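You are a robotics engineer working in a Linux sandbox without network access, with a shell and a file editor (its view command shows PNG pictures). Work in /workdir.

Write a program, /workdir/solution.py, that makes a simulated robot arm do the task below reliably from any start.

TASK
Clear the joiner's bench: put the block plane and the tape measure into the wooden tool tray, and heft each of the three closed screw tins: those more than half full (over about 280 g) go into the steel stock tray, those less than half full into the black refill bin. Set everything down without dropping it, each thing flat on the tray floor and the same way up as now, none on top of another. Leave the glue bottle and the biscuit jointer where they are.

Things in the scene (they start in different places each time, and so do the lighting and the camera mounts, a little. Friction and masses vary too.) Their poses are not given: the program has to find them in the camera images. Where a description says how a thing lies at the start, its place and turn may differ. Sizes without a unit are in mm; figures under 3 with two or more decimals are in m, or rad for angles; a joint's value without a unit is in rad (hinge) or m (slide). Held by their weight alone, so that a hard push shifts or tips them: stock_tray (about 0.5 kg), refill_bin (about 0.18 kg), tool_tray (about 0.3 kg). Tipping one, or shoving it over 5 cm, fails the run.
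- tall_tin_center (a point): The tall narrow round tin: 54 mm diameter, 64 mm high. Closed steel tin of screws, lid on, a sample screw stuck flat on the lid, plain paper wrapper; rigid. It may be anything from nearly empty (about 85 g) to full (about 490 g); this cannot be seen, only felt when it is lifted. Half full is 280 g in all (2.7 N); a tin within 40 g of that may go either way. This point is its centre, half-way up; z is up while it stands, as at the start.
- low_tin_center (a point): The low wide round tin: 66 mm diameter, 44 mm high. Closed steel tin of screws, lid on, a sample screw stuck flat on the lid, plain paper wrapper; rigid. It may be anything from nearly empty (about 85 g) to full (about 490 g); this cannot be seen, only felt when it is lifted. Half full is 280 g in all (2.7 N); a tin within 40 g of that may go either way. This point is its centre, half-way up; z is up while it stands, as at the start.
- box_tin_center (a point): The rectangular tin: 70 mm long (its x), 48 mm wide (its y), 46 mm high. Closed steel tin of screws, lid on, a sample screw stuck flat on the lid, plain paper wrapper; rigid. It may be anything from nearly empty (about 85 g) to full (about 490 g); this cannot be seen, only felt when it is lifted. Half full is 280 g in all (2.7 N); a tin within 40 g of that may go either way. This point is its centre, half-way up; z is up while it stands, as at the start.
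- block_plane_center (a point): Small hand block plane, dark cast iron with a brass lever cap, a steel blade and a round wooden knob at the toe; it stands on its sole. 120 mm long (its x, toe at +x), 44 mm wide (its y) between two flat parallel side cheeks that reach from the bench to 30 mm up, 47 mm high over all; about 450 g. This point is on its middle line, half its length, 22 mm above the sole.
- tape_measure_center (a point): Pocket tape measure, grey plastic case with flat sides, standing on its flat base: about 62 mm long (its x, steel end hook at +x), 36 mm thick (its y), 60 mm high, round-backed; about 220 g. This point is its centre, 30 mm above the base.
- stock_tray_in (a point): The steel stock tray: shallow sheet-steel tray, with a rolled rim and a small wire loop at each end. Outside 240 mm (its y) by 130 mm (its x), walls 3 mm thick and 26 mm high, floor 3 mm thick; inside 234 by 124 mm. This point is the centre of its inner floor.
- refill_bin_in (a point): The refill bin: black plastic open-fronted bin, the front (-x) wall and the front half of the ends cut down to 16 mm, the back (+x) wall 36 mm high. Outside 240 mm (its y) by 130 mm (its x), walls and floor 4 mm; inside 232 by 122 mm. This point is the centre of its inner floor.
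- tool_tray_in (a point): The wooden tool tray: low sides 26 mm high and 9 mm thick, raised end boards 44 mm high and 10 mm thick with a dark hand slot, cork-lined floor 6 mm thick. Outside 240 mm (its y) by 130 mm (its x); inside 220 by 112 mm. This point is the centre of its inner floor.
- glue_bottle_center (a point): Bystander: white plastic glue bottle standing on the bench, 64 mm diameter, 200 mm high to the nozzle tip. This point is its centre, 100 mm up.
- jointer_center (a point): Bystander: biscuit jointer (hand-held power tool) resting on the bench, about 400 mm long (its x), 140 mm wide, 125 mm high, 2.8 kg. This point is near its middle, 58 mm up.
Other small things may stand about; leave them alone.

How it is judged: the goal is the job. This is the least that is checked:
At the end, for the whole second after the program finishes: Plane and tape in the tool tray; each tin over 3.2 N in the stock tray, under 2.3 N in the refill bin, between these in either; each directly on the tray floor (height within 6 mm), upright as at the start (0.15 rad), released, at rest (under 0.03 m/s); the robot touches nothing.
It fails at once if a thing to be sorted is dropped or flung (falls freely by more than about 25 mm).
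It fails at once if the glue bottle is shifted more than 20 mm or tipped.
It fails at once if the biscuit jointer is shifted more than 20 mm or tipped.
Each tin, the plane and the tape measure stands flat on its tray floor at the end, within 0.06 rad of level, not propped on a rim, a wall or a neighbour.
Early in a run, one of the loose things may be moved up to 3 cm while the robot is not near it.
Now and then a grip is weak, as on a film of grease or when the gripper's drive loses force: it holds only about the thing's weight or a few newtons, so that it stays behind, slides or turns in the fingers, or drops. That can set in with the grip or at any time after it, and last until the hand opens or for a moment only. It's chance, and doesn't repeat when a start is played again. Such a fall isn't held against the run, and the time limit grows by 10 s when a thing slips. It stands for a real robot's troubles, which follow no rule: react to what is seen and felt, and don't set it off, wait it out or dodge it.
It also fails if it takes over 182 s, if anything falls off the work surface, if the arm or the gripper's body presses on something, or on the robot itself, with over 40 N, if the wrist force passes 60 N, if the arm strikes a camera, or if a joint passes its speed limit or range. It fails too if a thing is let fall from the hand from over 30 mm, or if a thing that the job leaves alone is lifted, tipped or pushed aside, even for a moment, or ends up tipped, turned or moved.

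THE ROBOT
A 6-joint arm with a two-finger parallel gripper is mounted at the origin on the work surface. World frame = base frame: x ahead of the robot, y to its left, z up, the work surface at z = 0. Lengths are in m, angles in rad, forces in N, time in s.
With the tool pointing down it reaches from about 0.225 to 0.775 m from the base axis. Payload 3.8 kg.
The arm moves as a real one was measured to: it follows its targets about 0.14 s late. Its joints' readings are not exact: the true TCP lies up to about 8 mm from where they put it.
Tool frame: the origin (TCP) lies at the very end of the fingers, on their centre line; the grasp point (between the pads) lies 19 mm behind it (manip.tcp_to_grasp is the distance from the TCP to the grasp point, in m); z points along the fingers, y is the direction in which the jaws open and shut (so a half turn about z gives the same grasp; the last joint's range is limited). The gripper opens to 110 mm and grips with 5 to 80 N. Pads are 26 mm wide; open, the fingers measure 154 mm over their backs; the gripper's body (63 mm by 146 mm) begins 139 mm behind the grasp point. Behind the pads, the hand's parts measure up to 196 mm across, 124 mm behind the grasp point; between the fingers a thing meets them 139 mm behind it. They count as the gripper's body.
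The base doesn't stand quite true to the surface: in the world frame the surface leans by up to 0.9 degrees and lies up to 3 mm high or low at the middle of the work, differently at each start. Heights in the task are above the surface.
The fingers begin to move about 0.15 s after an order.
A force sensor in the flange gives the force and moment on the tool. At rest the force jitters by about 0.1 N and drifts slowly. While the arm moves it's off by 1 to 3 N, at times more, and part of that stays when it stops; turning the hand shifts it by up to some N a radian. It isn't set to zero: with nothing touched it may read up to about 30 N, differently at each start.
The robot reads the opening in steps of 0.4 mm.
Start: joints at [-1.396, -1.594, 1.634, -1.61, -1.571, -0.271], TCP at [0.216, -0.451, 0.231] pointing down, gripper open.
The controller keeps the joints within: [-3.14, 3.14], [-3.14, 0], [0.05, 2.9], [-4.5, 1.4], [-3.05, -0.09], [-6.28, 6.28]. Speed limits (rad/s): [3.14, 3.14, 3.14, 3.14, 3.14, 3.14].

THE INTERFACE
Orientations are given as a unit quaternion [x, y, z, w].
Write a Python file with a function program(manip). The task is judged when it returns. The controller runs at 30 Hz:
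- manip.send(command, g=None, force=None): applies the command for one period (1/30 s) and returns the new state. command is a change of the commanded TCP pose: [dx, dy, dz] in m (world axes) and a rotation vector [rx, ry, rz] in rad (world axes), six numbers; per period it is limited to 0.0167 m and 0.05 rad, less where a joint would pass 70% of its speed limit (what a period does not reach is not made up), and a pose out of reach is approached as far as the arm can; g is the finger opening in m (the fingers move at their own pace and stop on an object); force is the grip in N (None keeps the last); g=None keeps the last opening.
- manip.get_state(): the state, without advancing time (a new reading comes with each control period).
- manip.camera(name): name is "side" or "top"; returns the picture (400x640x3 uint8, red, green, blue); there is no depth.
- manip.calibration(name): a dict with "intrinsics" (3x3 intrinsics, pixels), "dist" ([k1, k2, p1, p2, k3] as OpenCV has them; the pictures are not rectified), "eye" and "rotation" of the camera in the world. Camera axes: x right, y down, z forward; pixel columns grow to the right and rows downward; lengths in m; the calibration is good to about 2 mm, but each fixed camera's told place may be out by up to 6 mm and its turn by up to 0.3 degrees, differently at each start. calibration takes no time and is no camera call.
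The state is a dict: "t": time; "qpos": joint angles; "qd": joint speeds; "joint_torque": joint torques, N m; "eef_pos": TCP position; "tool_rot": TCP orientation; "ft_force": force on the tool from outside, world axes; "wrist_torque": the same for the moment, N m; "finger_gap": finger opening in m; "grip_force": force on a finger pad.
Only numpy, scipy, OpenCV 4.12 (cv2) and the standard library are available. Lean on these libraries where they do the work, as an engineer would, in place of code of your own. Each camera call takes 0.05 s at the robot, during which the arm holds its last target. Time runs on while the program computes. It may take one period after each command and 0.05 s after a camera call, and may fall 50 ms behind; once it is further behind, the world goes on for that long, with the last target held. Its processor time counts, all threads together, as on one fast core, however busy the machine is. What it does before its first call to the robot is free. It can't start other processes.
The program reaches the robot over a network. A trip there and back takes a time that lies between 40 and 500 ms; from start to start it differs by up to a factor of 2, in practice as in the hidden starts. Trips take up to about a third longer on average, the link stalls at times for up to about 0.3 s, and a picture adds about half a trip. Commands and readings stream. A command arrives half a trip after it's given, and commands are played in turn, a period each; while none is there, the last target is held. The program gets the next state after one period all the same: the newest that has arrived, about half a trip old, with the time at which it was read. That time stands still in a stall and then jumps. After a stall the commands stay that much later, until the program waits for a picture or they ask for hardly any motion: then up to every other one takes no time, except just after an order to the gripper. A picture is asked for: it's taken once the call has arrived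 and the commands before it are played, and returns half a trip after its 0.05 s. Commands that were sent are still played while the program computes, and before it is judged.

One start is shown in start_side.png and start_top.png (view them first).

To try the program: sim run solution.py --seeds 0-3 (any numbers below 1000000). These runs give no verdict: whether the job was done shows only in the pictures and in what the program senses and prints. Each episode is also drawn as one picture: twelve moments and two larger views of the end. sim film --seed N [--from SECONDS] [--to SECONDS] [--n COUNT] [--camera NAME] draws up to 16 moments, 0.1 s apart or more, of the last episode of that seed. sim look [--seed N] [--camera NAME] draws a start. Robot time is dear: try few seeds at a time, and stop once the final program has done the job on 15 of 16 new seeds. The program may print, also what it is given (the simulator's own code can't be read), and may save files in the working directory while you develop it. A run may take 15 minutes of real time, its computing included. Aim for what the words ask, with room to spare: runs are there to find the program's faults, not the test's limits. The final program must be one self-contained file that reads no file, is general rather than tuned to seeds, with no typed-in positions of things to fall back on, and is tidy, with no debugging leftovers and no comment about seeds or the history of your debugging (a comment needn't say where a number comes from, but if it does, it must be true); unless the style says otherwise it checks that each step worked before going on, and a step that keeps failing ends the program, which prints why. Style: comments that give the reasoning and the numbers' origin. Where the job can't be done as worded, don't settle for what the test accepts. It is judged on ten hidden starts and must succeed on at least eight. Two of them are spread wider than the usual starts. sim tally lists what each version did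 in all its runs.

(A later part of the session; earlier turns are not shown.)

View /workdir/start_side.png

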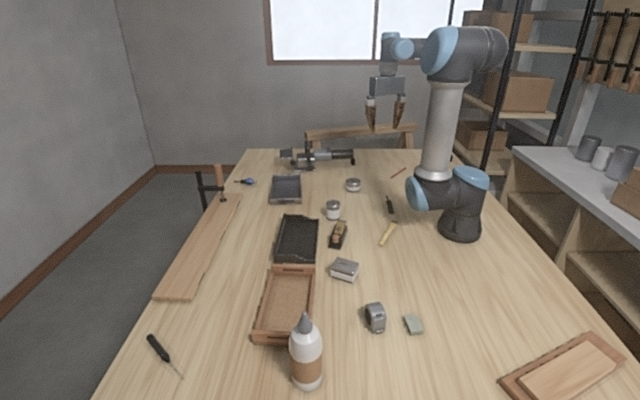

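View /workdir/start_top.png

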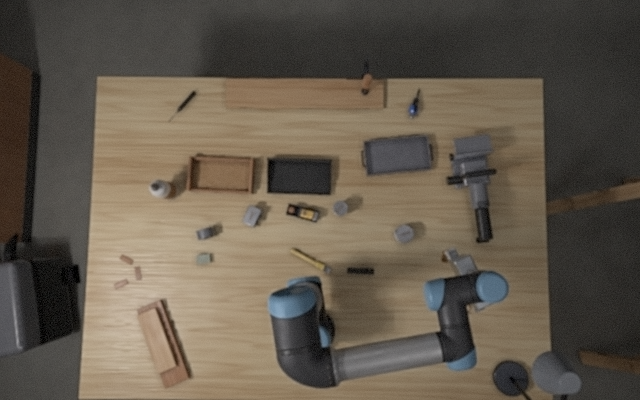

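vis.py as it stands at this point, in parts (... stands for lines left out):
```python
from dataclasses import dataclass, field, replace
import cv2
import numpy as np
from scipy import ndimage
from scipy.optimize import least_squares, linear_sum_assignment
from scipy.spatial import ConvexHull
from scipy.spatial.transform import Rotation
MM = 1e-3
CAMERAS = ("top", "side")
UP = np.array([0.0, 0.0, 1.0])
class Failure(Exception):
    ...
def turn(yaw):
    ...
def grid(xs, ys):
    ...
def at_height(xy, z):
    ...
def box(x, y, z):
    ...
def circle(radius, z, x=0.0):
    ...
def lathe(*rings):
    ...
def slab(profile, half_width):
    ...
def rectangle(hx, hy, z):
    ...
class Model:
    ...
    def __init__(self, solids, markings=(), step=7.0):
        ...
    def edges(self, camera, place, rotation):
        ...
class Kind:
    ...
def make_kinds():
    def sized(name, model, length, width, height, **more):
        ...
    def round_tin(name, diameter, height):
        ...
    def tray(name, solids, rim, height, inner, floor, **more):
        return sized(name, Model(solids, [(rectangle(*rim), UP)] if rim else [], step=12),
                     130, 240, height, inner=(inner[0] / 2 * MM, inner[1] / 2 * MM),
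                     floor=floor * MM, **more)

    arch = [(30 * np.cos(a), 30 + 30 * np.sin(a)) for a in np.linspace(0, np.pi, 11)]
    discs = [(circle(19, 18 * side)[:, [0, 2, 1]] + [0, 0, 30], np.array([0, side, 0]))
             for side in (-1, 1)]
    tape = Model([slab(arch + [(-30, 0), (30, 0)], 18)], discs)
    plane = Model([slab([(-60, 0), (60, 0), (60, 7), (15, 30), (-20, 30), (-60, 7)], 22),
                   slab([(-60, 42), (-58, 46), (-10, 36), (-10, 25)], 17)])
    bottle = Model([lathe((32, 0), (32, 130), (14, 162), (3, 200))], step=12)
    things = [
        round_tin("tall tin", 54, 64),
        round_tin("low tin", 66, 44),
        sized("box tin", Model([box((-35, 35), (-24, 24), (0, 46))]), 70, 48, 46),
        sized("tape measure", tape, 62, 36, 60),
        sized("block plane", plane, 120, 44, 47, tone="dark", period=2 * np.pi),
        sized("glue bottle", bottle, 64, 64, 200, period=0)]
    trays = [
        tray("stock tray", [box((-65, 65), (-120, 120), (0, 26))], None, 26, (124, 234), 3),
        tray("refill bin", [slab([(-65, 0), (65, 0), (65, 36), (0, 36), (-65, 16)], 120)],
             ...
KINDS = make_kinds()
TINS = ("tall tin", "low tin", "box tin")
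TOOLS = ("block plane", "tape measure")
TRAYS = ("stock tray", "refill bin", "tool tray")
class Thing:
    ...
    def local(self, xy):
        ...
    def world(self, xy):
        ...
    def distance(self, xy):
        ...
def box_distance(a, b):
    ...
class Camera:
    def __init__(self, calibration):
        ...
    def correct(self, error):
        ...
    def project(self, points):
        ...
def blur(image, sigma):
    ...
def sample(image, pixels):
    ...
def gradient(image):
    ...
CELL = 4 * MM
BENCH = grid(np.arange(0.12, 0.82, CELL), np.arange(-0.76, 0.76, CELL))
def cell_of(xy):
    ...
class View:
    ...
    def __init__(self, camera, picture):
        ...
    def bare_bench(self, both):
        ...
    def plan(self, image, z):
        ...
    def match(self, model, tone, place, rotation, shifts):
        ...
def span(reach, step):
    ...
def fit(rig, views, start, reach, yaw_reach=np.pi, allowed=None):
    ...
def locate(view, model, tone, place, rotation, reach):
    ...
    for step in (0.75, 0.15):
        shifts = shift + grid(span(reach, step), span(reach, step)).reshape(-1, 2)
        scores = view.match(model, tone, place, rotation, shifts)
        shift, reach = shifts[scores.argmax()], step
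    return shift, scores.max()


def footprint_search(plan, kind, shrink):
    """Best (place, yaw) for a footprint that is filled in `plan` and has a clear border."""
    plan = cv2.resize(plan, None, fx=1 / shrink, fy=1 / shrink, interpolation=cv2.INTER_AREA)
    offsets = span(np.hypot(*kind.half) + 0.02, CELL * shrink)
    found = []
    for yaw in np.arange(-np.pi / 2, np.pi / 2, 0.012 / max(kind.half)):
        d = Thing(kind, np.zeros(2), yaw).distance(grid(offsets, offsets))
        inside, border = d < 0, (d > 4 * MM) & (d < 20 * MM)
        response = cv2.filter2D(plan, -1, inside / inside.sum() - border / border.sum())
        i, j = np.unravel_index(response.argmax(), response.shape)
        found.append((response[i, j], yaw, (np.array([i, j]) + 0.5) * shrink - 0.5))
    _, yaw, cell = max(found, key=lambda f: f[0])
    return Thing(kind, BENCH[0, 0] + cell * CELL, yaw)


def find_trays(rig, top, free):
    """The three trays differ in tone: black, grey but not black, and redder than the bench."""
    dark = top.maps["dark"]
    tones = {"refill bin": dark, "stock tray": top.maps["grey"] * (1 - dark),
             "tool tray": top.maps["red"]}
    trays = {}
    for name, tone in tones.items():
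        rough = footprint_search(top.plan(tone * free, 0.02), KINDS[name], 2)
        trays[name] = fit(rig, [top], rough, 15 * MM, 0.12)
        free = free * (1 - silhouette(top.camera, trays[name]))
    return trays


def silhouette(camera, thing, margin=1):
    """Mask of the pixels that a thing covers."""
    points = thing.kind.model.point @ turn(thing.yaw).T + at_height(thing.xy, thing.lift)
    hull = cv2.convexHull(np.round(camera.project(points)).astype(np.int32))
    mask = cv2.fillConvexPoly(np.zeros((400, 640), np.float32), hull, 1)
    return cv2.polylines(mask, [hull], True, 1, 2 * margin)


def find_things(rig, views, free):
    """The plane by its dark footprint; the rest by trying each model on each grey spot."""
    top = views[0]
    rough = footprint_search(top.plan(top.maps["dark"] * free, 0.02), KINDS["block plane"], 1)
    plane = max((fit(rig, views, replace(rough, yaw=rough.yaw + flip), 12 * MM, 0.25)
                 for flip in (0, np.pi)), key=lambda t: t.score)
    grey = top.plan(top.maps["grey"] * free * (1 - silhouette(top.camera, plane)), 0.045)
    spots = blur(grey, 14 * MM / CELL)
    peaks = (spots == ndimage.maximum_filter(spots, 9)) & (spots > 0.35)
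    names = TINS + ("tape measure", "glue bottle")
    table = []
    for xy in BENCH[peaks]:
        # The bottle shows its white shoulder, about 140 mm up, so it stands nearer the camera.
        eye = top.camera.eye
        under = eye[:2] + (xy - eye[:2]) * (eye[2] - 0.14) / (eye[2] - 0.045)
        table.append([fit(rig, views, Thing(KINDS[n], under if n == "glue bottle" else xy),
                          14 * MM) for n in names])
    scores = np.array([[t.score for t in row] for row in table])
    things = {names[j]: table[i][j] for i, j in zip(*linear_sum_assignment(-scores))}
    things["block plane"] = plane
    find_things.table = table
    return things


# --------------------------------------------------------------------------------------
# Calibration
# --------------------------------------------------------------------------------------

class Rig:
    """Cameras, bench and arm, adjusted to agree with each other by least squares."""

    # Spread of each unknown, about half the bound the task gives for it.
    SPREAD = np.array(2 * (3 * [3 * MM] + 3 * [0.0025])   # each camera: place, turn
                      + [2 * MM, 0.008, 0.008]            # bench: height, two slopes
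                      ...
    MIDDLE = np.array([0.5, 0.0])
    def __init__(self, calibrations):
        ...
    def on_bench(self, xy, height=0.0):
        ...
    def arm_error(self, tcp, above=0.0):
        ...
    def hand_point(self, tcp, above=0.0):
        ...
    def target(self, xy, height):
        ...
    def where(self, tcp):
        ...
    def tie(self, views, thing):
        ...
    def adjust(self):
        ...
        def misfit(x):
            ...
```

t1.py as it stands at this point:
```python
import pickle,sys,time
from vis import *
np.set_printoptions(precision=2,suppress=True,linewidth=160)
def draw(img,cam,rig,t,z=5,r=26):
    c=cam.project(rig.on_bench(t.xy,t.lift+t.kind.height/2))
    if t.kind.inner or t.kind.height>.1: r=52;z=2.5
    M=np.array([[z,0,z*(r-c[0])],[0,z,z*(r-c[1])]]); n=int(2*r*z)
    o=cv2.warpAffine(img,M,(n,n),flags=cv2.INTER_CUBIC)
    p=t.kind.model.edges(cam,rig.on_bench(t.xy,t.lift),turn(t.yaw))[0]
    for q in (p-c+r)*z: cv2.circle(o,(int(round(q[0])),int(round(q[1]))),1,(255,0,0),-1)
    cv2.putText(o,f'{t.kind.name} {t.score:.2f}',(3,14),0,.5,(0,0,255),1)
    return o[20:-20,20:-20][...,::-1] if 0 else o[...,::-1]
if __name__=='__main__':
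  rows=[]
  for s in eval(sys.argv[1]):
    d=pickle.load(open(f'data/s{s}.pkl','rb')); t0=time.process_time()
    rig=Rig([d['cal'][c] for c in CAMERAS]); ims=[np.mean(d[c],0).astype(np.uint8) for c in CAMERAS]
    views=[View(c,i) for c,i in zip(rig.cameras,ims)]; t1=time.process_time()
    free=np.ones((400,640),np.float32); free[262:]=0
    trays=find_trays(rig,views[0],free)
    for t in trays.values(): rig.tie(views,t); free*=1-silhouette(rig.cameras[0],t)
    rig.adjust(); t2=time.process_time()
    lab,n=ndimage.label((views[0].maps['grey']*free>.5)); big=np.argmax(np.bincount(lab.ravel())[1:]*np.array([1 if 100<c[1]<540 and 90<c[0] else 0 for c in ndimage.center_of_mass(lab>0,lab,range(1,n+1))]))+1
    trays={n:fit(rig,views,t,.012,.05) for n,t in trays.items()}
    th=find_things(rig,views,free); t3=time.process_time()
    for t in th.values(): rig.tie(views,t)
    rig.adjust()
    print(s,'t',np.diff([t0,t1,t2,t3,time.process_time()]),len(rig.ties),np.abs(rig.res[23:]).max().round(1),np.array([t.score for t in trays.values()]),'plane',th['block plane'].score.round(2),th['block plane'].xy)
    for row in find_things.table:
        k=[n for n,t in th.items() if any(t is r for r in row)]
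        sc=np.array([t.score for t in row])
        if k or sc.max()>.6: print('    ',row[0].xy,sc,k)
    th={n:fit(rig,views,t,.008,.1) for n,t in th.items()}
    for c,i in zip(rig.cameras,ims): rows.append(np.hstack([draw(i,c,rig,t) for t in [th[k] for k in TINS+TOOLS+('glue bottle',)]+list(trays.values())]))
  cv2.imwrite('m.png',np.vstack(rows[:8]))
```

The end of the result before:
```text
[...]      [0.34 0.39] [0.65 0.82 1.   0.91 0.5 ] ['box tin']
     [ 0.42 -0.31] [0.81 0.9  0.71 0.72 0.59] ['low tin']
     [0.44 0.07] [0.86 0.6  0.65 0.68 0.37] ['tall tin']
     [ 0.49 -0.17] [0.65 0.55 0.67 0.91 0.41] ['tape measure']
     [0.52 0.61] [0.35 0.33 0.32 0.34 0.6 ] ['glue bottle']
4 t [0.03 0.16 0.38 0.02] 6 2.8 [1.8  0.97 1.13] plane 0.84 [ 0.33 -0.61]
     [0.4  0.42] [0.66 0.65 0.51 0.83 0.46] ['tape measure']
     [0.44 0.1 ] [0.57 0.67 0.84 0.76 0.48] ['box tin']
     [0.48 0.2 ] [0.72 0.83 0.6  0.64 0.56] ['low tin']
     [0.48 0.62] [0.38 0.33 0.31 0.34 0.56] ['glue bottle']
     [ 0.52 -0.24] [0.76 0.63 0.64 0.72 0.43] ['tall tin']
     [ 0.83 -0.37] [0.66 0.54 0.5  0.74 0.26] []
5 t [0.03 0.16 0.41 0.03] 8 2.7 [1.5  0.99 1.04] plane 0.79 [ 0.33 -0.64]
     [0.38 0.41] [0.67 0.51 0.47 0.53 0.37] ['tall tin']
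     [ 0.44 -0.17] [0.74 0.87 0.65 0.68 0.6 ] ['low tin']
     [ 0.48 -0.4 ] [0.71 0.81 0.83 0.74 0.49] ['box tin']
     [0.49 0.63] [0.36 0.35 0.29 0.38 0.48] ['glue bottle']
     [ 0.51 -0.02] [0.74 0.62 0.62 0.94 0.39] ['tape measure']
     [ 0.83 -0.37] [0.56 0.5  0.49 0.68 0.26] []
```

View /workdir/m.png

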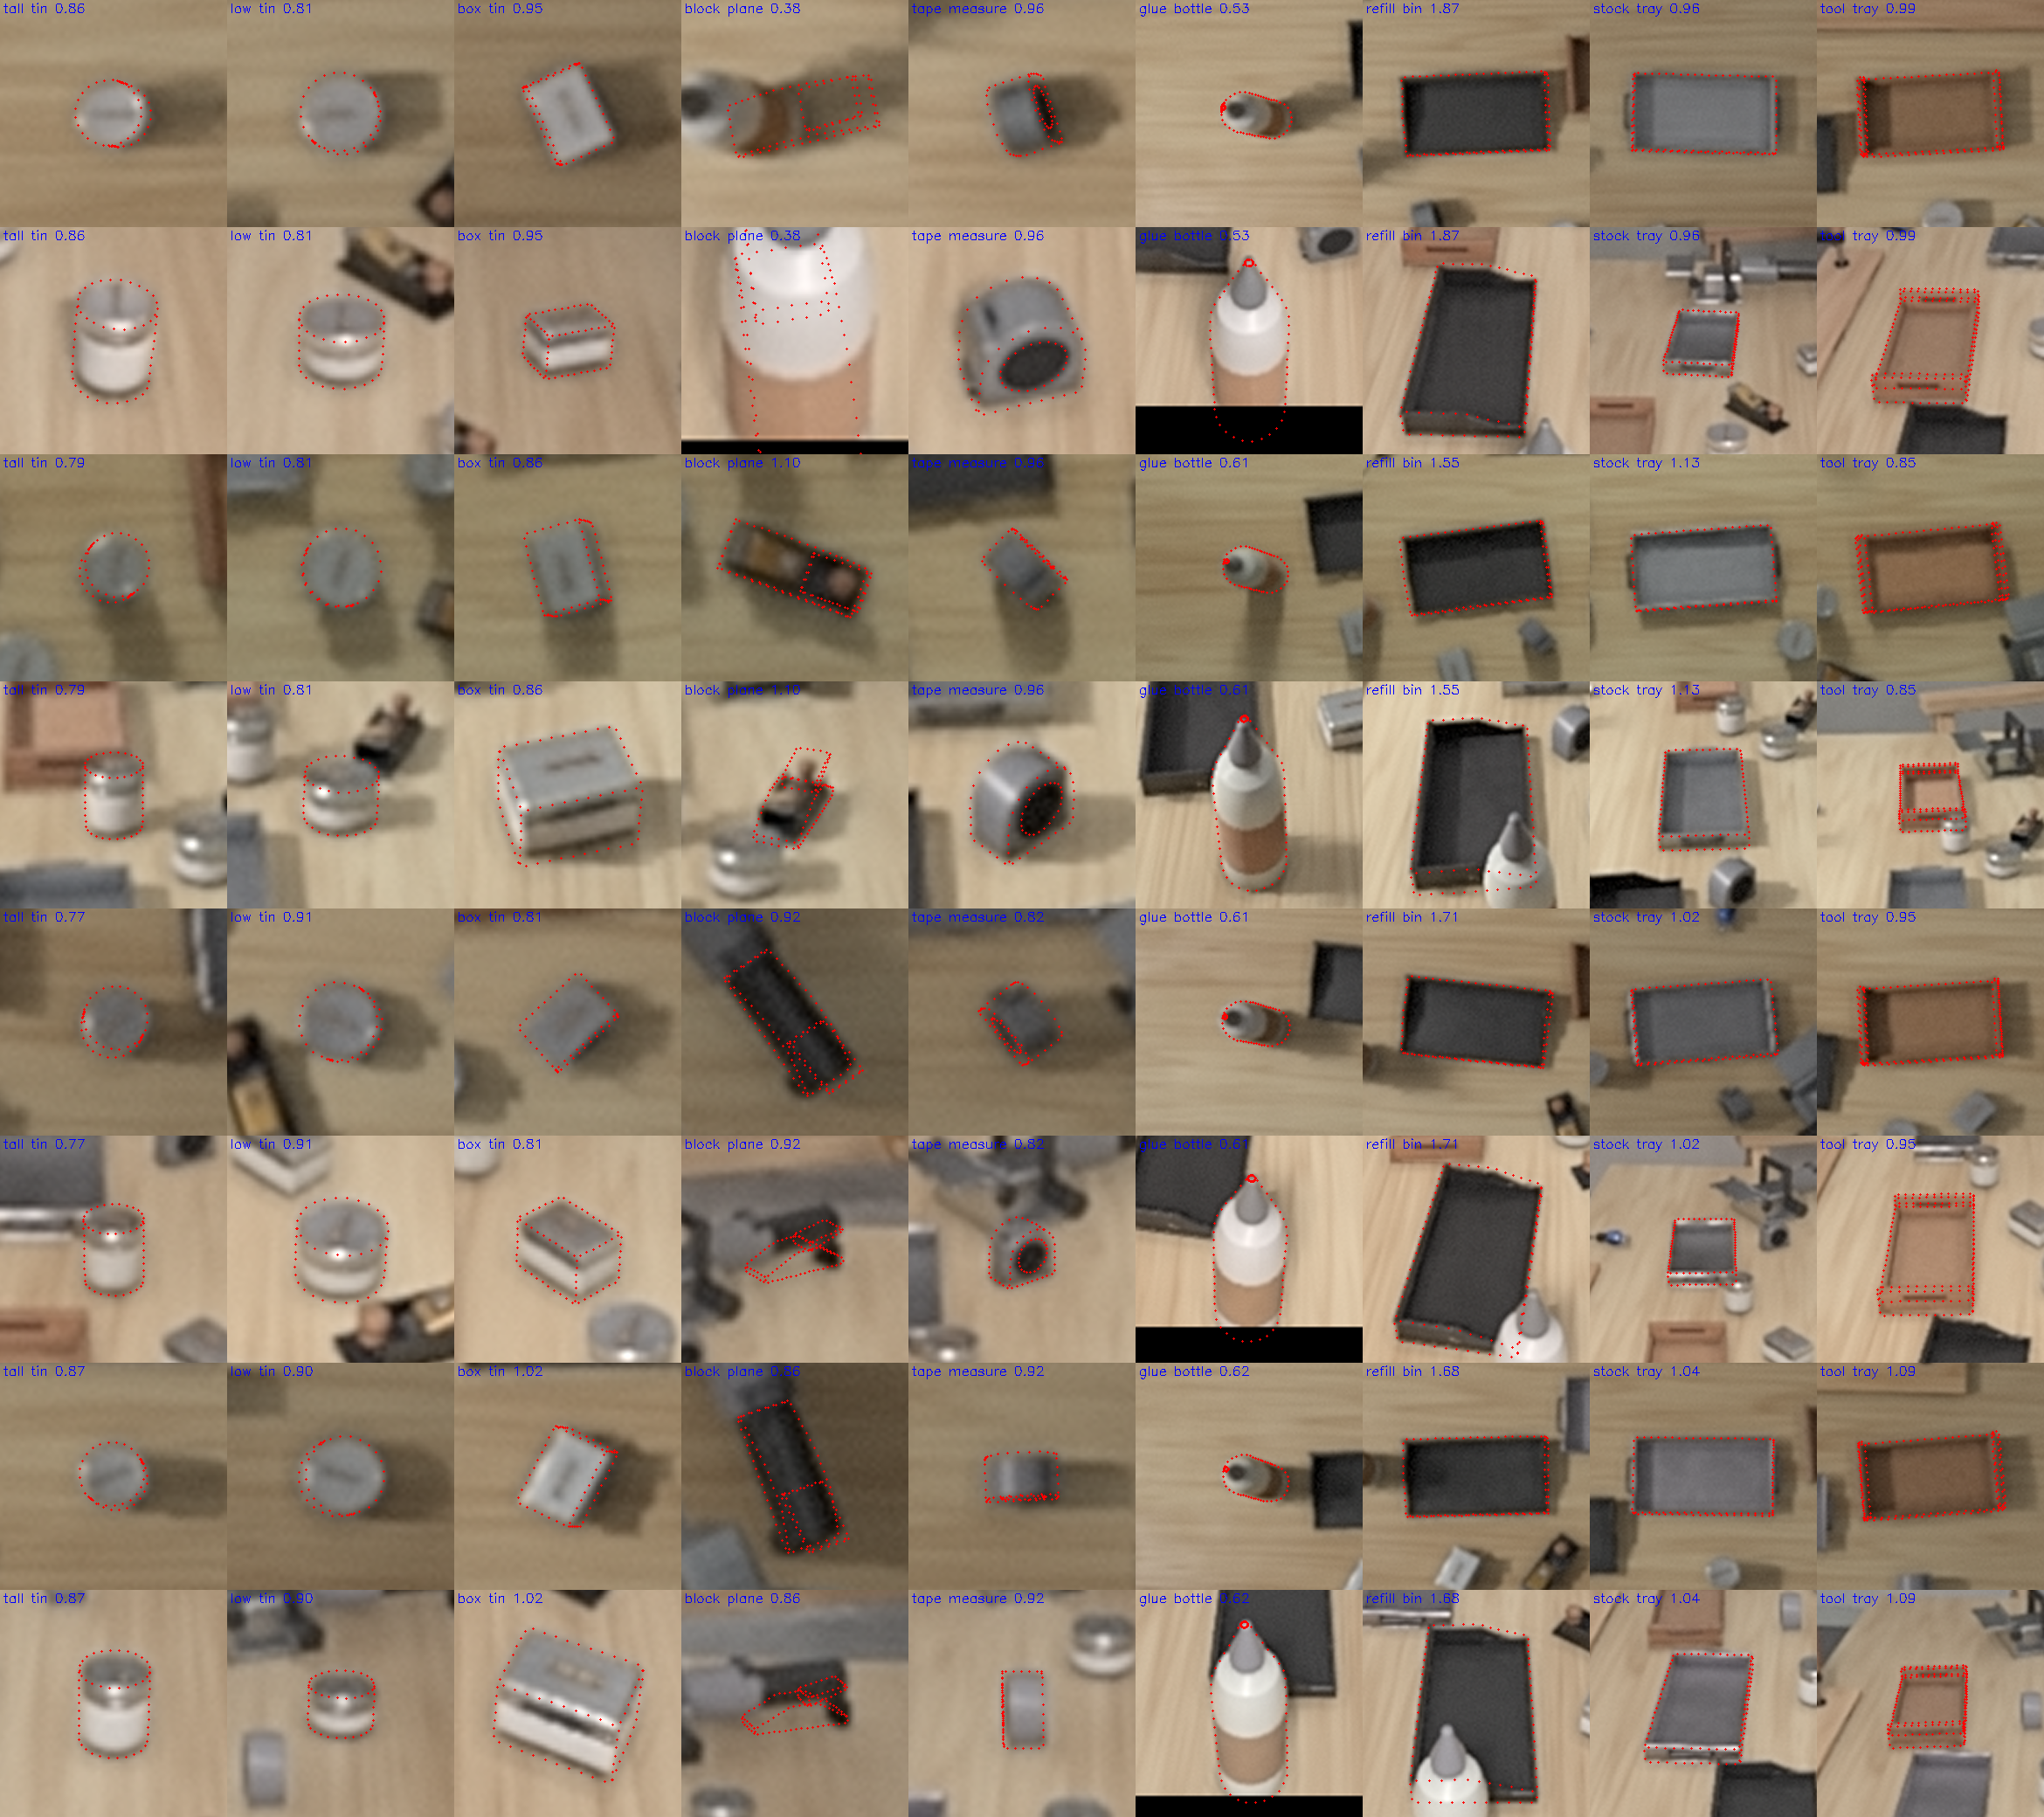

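```bash
cd /workdir; python3 - <<'E'
s=open('vis.py').read()
a=s.index('def footprint_search'); b=s.index('def find_trays')
s=s[:a]+'''def footprint_search(plan, kind, shrink, count=1):
    """The likeliest poses for a footprint that is filled in `plan` and has a clear border."""
    plan = cv2.resize(plan, None, fx=1 / shrink, fy=1 / shrink, interpolation=cv2.INTER_AREA)
    offsets = span(np.hypot(*kind.half) + 0.02, CELL * shrink)
    yaws = np.arange(-np.pi / 2, np.pi / 2, 0.012 / max(kind.half))
    responses = []
    for yaw in yaws:
        d = Thing(kind, np.zeros(2), yaw).distance(grid(offsets, offsets))
        inside, border = d < 0, (d > 4 * MM) & (d < 20 * MM)
        responses.append(cv2.filter2D(plan, -1, inside / inside.sum() - border / border.sum()))
    best = np.max(responses, 0)
    cells = np.argwhere(best == ndimage.maximum_filter(best, 13))
    cells = sorted(cells, key=lambda c: -best[tuple(c)])[:count]
    return [Thing(kind, BENCH[0, 0] + ((cell + 0.5) * shrink - 0.5) * CELL,
                  yaws[np.argmax([r[tuple(cell)] for r in responses])]) for cell in cells]


def fit_either_way(rig, views, rough, reach, yaw_reach):
    """A footprint does not tell front from back, so try both."""
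    flips = (0, np.pi) if rough.kind.period > np.pi else (0,)
    return max((fit(rig, views, replace(rough, yaw=rough.yaw + flip), reach, yaw_reach)
                for flip in flips), key=lambda t: t.score)


'''+s[b:]
s=s.replace("KINDS[name], 2)\n","KINDS[name], 2)[0]\n")
a=s.index('def find_things'); b=s.index('# ----',a)
s=s[:a]+'''def find_things(rig, views, free):
    """The plane by its footprint; the rest by trying each model on each grey spot."""
    top = views[0]
    # Only the plane is dark all round with something warm (brass, knob) in its middle.
    warm = blur(top.plan(top.maps["red"] * free, 0.03), 20 * MM / CELL)
    filled = top.plan(np.maximum(top.maps["dark"], top.maps["red"]) * free, 0.02)
    plane = max((fit_either_way(rig, views, rough, 12 * MM, 0.25)
                 for rough in footprint_search(filled, KINDS["block plane"], 1, 5)
                 if warm[cell_of(rough.xy)] > 0.1), key=lambda t: t.score)
    grey = top.plan(top.maps["grey"] * free * (1 - silhouette(top.camera, plane)), 0.045)
    spots = blur(grey, 14 * MM / CELL)
    # What is still grey all over 35 mm around is too big to be one of these: the jointer.
    peaks = (spots == ndimage.maximum_filter(spots, 9)) & (spots > 0.35)
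    names = TINS + ("tape measure", "glue bottle")
    table = []
    for xy in BENCH[peaks & (np.linalg.norm(BENCH, axis=2) < 0.9)]:
        # The bottle shows its white shoulder, about 140 mm up, so it stands nearer the camera.
        eye = top.camera.eye
        under = eye[:2] + (xy - eye[:2]) * (eye[2] - 0.14) / (eye[2] - 0.045)
        table.append([fit(rig, views, Thing(KINDS[n], under if n == "glue bottle" else xy),
                          14 * MM) for n in names])
    scores = np.array([[t.score for t in row] for row in table])
    things = {names[j]: table[i][j] for i, j in zip(*linear_sum_assignment(-scores))}
    things["block plane"] = plane
    find_things.table = table; find_things.dbg=(warm[cell_of(plane.xy)],blur(grey,.035/CELL))
    return things


'''+s[b:]
s=s.replace('''[slab([(-65, 0), (65, 0), (65, 36), (0, 36), (-65, 16)], 120)],''','''[box((-65, 65), (-120, 120), (0, 16)),
                            slab([(-30, 16), (65, 16), (65, 36), (5, 36)], 120)],''')
open('vis.py','w').write(s)
s=open('t1.py').read()
s=s.replace("th['block plane'].xy)","th['block plane'].xy,find_things.dbg[0])").replace("row[0].xy,sc,k)","row[0].xy,sc,k,find_things.dbg[1][cell_of(row[0].xy)].round(2))")
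s=s.replace("  cv2.imwrite('m.png',np.vstack(rows[:8]))","""    pl.append(np.vstack([draw(i,c,rig,th['block plane'],6,24) for c,i in zip(rig.cameras,ims)]))
  cv2.imwrite('m.png',np.vstack(rows[:8]));cv2.imwrite('m2.png',np.vstack([np.hstack(pl[i:i+7]) for i in (0,7,14)]))""").replace("rows=[]","rows=[];pl=[]")
open('t1.py','w').write(s)
E
OMP_NUM_THREADS=1 python3 t1.py "range(24)"
```

View /workdir/m2.png

```text
0 t [0.04 0.18 0.51 0.03] 8 2.9 [1.4  0.96 0.99] plane 1.08 [ 0.45 -0.08] 0.3950531
     [ 0.34 -0.26] [0.62 0.75 0.94 0.71 0.56] ['box tin'] 0.34
     [0.4  0.19] [0.85 0.57 0.62 0.67 0.44] ['tall tin'] 0.25
     [0.43 0.43] [0.65 0.65 0.57 0.96 0.45] ['tape measure'] 0.23
     [0.5  0.03] [0.74 0.8  0.61 0.64 0.57] ['low tin'] 0.33
     [0.51 0.63] [0.3  0.29 0.27 0.32 0.52] ['glue bottle'] 0.23
     [ 0.55 -0.64] [0.59 0.58 0.64 0.64 0.37] [] 0.8
     [ 0.83 -0.37] [0.64 0.54 0.5  0.72 0.24] [] 0.23
1 t [0.04 0.17 0.49 0.03] 9 2.0 [1.35 1.13 0.85] plane 1.05 [ 0.36 -0.24] 0.31760943
     [ 0.35 -0.61] [0.47 0.46 0.51 0.64 0.42] [] 0.72
     [ 0.41 -0.12] [0.74 0.78 0.62 0.61 0.6 ] ['low tin'] 0.33
     [0.43 0.4 ] [0.55 0.69 0.77 0.75 0.39] ['box tin'] 0.33
     [0.49 0.26] [0.72 0.64 0.52 0.91 0.43] ['tape measure'] 0.22
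     [ 0.5 -0.2] [0.77 0.62 0.65 0.72 0.38] ['tall tin'] 0.24
     [0.55 0.59] [0.46 0.42 0.35 0.4  0.59] ['glue bottle'] 0.26
     [ 0.82 -0.36] [0.59 0.54 0.54 0.71 0.25] [] 0.21
2 t [0.03 0.16 0.48 0.03] 7 1.6 [1.31 1.02 0.95] plane 1.15 [0.36 0.23] 0.49747655
     [0.41 0.16] [0.72 0.91 0.67 0.65 0.58] ['low tin'] 0.36
     [0.47 0.03] [0.56 0.69 0.8  0.81 0.47] ['box tin'] 0.33
     [0.48 0.63] [0.39 0.37 0.32 0.36 0.61] ['glue bottle'] 0.24
     [ 0.5  -0.37] [0.72 0.66 0.63 0.81 0.48] ['tape measure'] 0.22
     [ 0.55 -0.13] [0.76 0.6  0.54 0.62 0.37] ['tall tin'] 0.23
     [ 0.83 -0.37] [0.64 0.56 0.44 0.65 0.26] [] 0.13
3 t [0.03 0.17 0.41 0.03] 9 1.7 [1.31 1.03 1.09] plane 1.11 [0.35 0.24] 0.22364728
     [0.34 0.39] [0.66 0.83 1.03 0.91 0.5 ] ['box tin'] 0.37
     [ 0.42 -0.32] [0.82 0.9  0.71 0.72 0.59] ['low tin'] 0.37
     [0.44 0.07] [0.87 0.61 0.64 0.69 0.38] ['tall tin'] 0.26
     [ 0.49 -0.17] [0.65 0.56 0.67 0.91 0.41] ['tape measure'] 0.26
     [0.51 0.6 ] [0.35 0.33 0.33 0.35 0.62] ['glue bottle'] 0.2
4 t [0.03 0.17 0.47 0.03] 7 2.8 [1.42 0.97 1.12] plane 0.88 [ 0.49 -0.34] 0.16644359
     [0.4  0.42] [0.65 0.65 0.52 0.86 0.45] ['tape measure'] 0.21
     [0.44 0.1 ] [0.57 0.68 0.84 0.76 0.47] ['box tin'] 0.34
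     [0.48 0.2 ] [0.72 0.83 0.6  0.63 0.54] ['low tin'] 0.35
     [0.48 0.61] [0.37 0.33 0.32 0.33 0.56] ['glue bottle'] 0.24
     [ 0.52 -0.24] [0.76 0.63 0.64 0.72 0.43] ['tall tin'] 0.27
     [ 0.83 -0.37] [0.66 0.58 0.51 0.74 0.26] [] 0.24
5 t [0.03 0.17 0.45 0.03] 8 2.5 [1.13 1.   1.04] plane 0.98 [0.4  0.19] 0.25677174
     [0.38 0.41] [0.67 0.51 0.48 0.53 0.37] ['tall tin'] 0.27
     [ 0.44 -0.17] [0.73 0.87 0.65 0.68 0.6 ] ['low tin'] 0.36
     [ 0.48 -0.4 ] [0.71 0.81 0.83 0.74 0.49] ['box tin'] 0.37
     [0.49 0.63] [0.36 0.35 0.29 0.38 0.48] ['glue bottle'] 0.26
     [ 0.51 -0.02] [0.74 0.62 0.62 0.94 0.39] ['tape measure'] 0.22
     [ 0.83 -0.37] [0.57 0.5  0.49 0.68 0.26] [] 0.21
6 t [0.03 0.17 0.47 0.03] 8 2.5 [0.98 1.07 0.78] plane 1.05 [0.48 0.01] 0.25199088
     [0.31 0.38] [0.7  0.47 0.48 0.51 0.33] ['tall tin'] 0.28
     [0.34 0.27] [0.73 0.72 0.88 0.78 0.5 ] ['box tin'] 0.35
     [ 0.4  -0.17] [0.67 0.84 0.63 0.64 0.64] ['low tin'] 0.36
     [ 0.43 -0.39] [0.67 0.59 0.56 0.79 0.33] ['tape measure'] 0.23
     [0.5  0.66] [0.4  0.38 0.29 0.37 0.47] ['glue bottle'] 0.26
     [ 0.83 -0.37] [0.6  0.53 0.52 0.63 0.24] [] 0.21
7 t [0.03 0.16 0.46 0.03] 9 2.9 [1.48 0.94 1.13] plane 1.27 [0.48 0.35] 0.31765506
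     [ 0.38 -0.39] [0.8  0.63 0.63 0.71 0.39] ['tall tin'] 0.28
     [ 0.39 -0.25] [0.75 0.71 0.66 0.88 0.49] ['tape measure'] 0.22
     [0.42 0.11] [0.75 0.93 0.69 0.67 0.64] ['low tin'] 0.36
     [0.43 0.57] [0.45 0.4  0.39 0.42 0.71] ['glue bottle'] 0.24
     [0.44 0.22] [0.7  0.82 1.01 0.9  0.55] ['box tin'] 0.36
     [ 0.83 -0.37] [0.68 0.46 0.5  0.72 0.24] [] 0.2
8 t [0.03 0.16 0.39 0.03] 8 2.1 [1.35 0.98 0.87] plane 1.15 [0.54 0.02] 0.35564786
     [0.33 0.34] [0.8  0.5  0.54 0.59 0.37] ['tall tin'] 0.3
     [ 0.34 -0.41] [0.79 0.89 0.63 0.69 0.53] ['low tin'] 0.43
     [ 0.46 -0.23] [0.74 0.59 0.62 0.83 0.37] ['tape measure'] 0.25
     [0.47 0.1 ] [0.6  0.72 0.85 0.79 0.47] ['box tin'] 0.35
     [0.49 0.61] [0.33 0.31 0.3  0.33 0.56] ['glue bottle'] 0.21
9 t [0.04 0.17 0.52 0.03] 7 2.6 [1.37 1.02 0.93] plane 1.3 [0.43 0.13] 0.3052537
     [ 0.39 -0.25] [0.69 0.53 0.54 0.55 0.34] ['tall tin'] 0.22
     [0.41 0.36] [0.53 0.39 0.43 0.68 0.31] ['tape measure'] 0.18
     [ 0.44 -0.08] [0.58 0.75 0.54 0.56 0.53] ['low tin'] 0.28
     [0.47 0.54] [0.36 0.33 0.32 0.35 0.46] ['glue bottle'] 0.19
     [0.5  0.03] [0.56 0.67 0.71 0.74 0.46] ['box tin'] 0.28
     [ 0.83 -0.36] [0.62 0.57 0.47 0.63 0.26] [] 0.15
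10 t [0.03 0.17 0.47 0.03] 6 2.6 [1.31 0.92 1.01] plane 0.94 [0.33 0.34] 0.50630087
     [ 0.36 -0.25] [0.58 0.67 0.74 0.69 0.51] ['box tin'] 0.37
     [ 0.41 -0.08] [0.57 0.44 0.52 0.76 0.35] ['tape measure'] 0.2
     [0.45 0.55] [0.38 0.34 0.31 0.36 0.56] ['glue bottle'] 0.2
     [0.48 0.24] [0.72 0.81 0.59 0.63 0.51] ['low tin'] 0.34
     [ 0.49 -0.08] [0.68 0.47 0.52 0.52 0.39] ['tall tin'] 0.25
     [ 0.83 -0.37] [0.6  0.46 0.47 0.69 0.27] [] 0.22
11 t [0.04 0.18 0.46 0.03] 7 2.3 [1.43 0.94 0.8 ] plane 1.11 [0.35 0.24] 0.31832165
     [ 0.32 -0.35] [0.55 0.48 0.54 0.85 0.38] ['tape measure'] 0.23
     [ 0.36 -0.24] [0.71 0.55 0.57 0.64 0.37] ['tall tin'] 0.24
     [ 0.42 -0.11] [0.66 0.79 0.59 0.61 0.6 ] ['low tin'] 0.3
     [0.48 0.32] [0.64 0.77 1.01 0.86 0.47] ['box tin'] 0.32
     [0.52 0.56] [0.33 0.34 0.31 0.35 0.58] ['glue bottle'] 0.17
     [ 0.83 -0.37] [0.62 0.56 0.45 0.68 0.27] [] 0.2
12 t [0.04 0.17 0.46 0.02] 9 3.1 [1.37 1.01 1.1 ] plane 1.17 [ 0.51 -0.05] 0.34009635
     [ 0.45 -0.19] [0.78 0.61 0.63 0.68 0.37] ['tall tin'] 0.24
     [0.46 0.25] [0.74 0.94 0.68 0.65 0.66] ['low tin'] 0.37
     [0.5  0.11] [0.85 0.75 0.99 0.95 0.54] ['box tin'] 0.32
     [0.5  0.32] [0.64 0.57 0.62 0.92 0.44] ['tape measure'] 0.27
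     [0.57 0.58] [0.44 0.4  0.35 0.42 0.59] ['glue bottle'] 0.25
     [ 0.83 -0.37] [0.58 0.51 0.51 0.64 0.26] [] 0.18
13 t [0.04 0.17 0.49 0.03] 7 2.5 [1.43 1.05 0.81] plane 0.37 [0.48 0.55] 0.43516147
     [ 0.39 -0.19] [0.69 0.84 0.62 0.64 0.66] ['low tin'] 0.36
     [0.4  0.19] [0.76 0.47 0.52 0.58 0.36] ['tall tin'] 0.28
     [0.45 0.07] [0.6  0.69 0.8  0.75 0.54] ['box tin'] 0.34
     [ 0.52 -0.07] [0.55 0.44 0.51 0.68 0.36] [] 0.09
     [0.52 0.61] [0.37 0.32 0.28 0.36 0.55] ['glue bottle'] 0.2
     [ 0.55 -0.2 ] [0.64 0.65 0.58 0.92 0.4 ] ['tape measure'] 0.21
     [ 0.55 -0.6 ] [0.46 0.45 0.49 0.63 0.33] [] 0.73
     [ 0.61 -0.57] [0.54 0.5  0.59 0.72 0.51] [] 0.91
14 t [0.03 0.17 0.54 0.03] 8 2.7 [1.33 1.06 0.97] plane 1.2 [0.45 0.18] 0.42071128
     [ 0.37 -0.34] [0.65 0.78 0.87 0.78 0.51] ['box tin'] 0.38
     [0.44 0.38] [0.85 1.03 0.75 0.85 0.56] ['low tin'] 0.4
     [ 0.54 -0.01] [0.9  0.59 0.63 0.69 0.5 ] ['tall tin'] 0.27
     [ 0.54 -0.11] [0.68 0.74 0.62 0.88 0.54] ['tape measure'] 0.24
     [ 0.62 -0.6 ] [0.39 0.48 0.49 0.49 0.55] ['glue bottle'] 1.01
     [ 0.83 -0.36] [0.61 0.54 0.5  0.68 0.25] [] 0.2
15 t [0.03 0.17 0.53 0.03] 8 2.0 [1.2  1.08 0.93] plane 1.0 [0.53 0.17] 0.28405103
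     [ 0.34 -0.42] [0.76 0.59 0.62 0.72 0.37] ['tall tin'] 0.25
     [0.41 0.34] [0.76 0.92 0.64 0.73 0.5 ] ['low tin'] 0.31
     [0.42 0.08] [0.58 0.68 0.82 0.72 0.54] ['box tin'] 0.31
     [0.43 0.58] [0.42 0.39 0.32 0.39 0.6 ] ['glue bottle'] 0.23
     [ 0.49 -0.05] [0.64 0.57 0.57 0.85 0.35] ['tape measure'] 0.17
     [ 0.54 -0.6 ] [0.53 0.5  0.57 0.66 0.4 ] [] 0.68
     [ 0.82 -0.36] [0.55 0.48 0.5  0.67 0.25] [] 0.21
16 t [0.03 0.16 0.47 0.03] 8 1.9 [1.4  1.09 0.94] plane 1.06 [ 0.47 -0.06] 0.32566875
     [ 0.32 -0.33] [0.75 0.53 0.58 0.65 0.35] ['tall tin'] 0.24
     [0.43 0.08] [0.86 0.74 0.93 0.83 0.59] ['box tin'] 0.36
     [0.46 0.39] [0.77 0.98 0.69 0.78 0.46] ['low tin'] 0.36
     [ 0.52 -0.26] [0.77 0.66 0.66 0.91 0.45] ['tape measure'] 0.23
     [0.56 0.64] [0.39 0.35 0.28 0.37 0.48] ['glue bottle'] 0.26
     [ 0.83 -0.38] [0.57 0.55 0.57 0.67 0.28] [] 0.18
17 t [0.04 0.16 0.45 0.03] 8 1.9 [1.13 1.04 0.96] plane 1.19 [ 0.42 -0.05] 0.49663478
     [0.33 0.29] [0.88 1.03 0.7  0.8  0.59] ['low tin'] 0.41
     [ 0.4  -0.31] [0.88 0.67 0.66 0.73 0.41] ['tall tin'] 0.28
     [0.41 0.07] [0.81 0.77 0.92 0.85 0.62] ['box tin'] 0.38
     [0.49 0.56] [0.38 0.35 0.33 0.37 0.61] ['glue bottle'] 0.2
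     [0.5  0.18] [0.74 0.68 0.6  0.94 0.42] ['tape measure'] 0.2
     [ 0.82 -0.37] [0.66 0.49 0.49 0.72 0.23] [] 0.26
18 t [0.03 0.16 0.57 0.03] 8 2.2 [1.41 1.24 0.81] plane 1.12 [ 0.44 -0.38] 0.2936355
     [ 0.39 -0.24] [0.76 0.76 0.87 0.79 0.58] ['box tin'] 0.36
     [0.42 0.52] [0.46 0.39 0.35 0.4  0.57] ['glue bottle'] 0.24
     [0.43 0.35] [0.7  0.85 0.66 0.72 0.49] ['low tin'] 0.34
     [0.5  0.11] [0.69 0.63 0.58 0.86 0.41] ['tape measure'] 0.23
     [0.53 0.23] [0.75 0.52 0.53 0.58 0.42] ['tall tin'] 0.24
     [ 0.83 -0.37] [0.58 0.56 0.45 0.64 0.25] [] 0.2
19 t [0.04 0.17 0.45 0.03] 8 2.6 [1.34 0.95 0.94] plane 1.06 [0.44 0.05] 0.4364551
     [ 0.33 -0.28] [0.75 0.91 0.66 0.68 0.65] ['low tin'] 0.36
     [ 0.44 -0.07] [0.63 0.62 0.54 0.87 0.42] ['tape measure'] 0.16
     [0.45 0.22] [0.86 0.53 0.59 0.66 0.43] ['tall tin'] 0.3
     [0.49 0.6 ] [0.35 0.34 0.29 0.3  0.51] ['glue bottle'] 0.18
     [0.52 0.18] [0.67 0.78 0.89 0.76 0.57] ['box tin'] 0.41
     [ 0.83 -0.37] [0.59 0.54 0.53 0.63 0.26] [] 0.15
20 t [0.03 0.17 0.49 0.03] 9 2.0 [1.43 1.12 1.03] plane 1.16 [ 0.48 -0.07] 0.2096217
     [0.39 0.18] [0.67 0.86 0.59 0.6  0.55] ['low tin'] 0.34
     [ 0.46 -0.25] [0.82 0.62 0.65 0.68 0.36] ['tall tin'] 0.25
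     [0.48 0.1 ] [0.6  0.74 0.88 0.82 0.51] ['box tin'] 0.33
     [0.52 0.38] [0.57 0.53 0.54 0.96 0.26] ['tape measure'] 0.2
     [0.55 0.59] [0.36 0.34 0.35 0.36 0.6 ] ['glue bottle'] 0.21
     [ 0.83 -0.38] [0.63 0.53 0.55 0.66 0.27] [] 0.16
21 t [0.04 0.17 0.47 0.03] 5 2.1 [1.42 1.04 1.01] plane 1.13 [ 0.48 -0.17] 0.27682012
     [0.37 0.39] [0.57 0.6  0.44 0.69 0.44] [] 0.15
     [ 0.4  -0.28] [0.56 0.68 0.66 0.72 0.45] ['box tin'] 0.31
     [ 0.48 -0.03] [0.67 0.43 0.5  0.51 0.36] ['tall tin'] 0.17
     [0.48 0.57] [0.36 0.34 0.31 0.32 0.54] ['glue bottle'] 0.18
     [0.49 0.26] [0.77 0.78 0.6  0.68 0.49] ['low tin'] 0.29
     [ 0.83 -0.36] [0.61 0.47 0.43 0.73 0.25] ['tape measure'] 0.18
22 t [0.03 0.16 0.45 0.02] 8 1.1 [1.2  1.1  0.85] plane 1.31 [0.45 0.01] 0.41534853
     [0.37 0.33] [0.69 0.76 0.86 0.81 0.43] ['box tin'] 0.4
     [ 0.38 -0.29] [0.8  0.51 0.58 0.64 0.39] ['tall tin'] 0.3
     [0.4  0.16] [0.73 0.9  0.64 0.7  0.58] ['low tin'] 0.41
     [ 0.42 -0.15] [0.68 0.55 0.56 0.91 0.45] ['tape measure'] 0.2
     [0.45 0.53] [0.49 0.43 0.35 0.42 0.56] ['glue bottle'] 0.26
     [ 0.83 -0.37] [0.63 0.5  0.51 0.72 0.25] [] 0.26
23 t [0.04 0.16 0.47 0.03] 7 2.1 [1.57 1.12 0.97] plane 1.12 [0.33 0.26] 0.37328026
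     [0.33 0.38] [0.72 0.81 0.98 0.9  0.55] ['box tin'] 0.4
     [ 0.43 -0.42] [0.6  0.51 0.59 0.87 0.33] ['tape measure'] 0.19
     [0.47 0.58] [0.35 0.35 0.33 0.35 0.52] ['glue bottle'] 0.18
     [ 0.5 -0.2] [0.74 0.94 0.71 0.68 0.66] ['low tin'] 0.36
     [ 0.51 -0.08] [0.75 0.52 0.56 0.63 0.44] ['tall tin'] 0.26
     [ 0.83 -0.38] [0.67 0.48 0.48 0.75 0.28] [] 0.2
```

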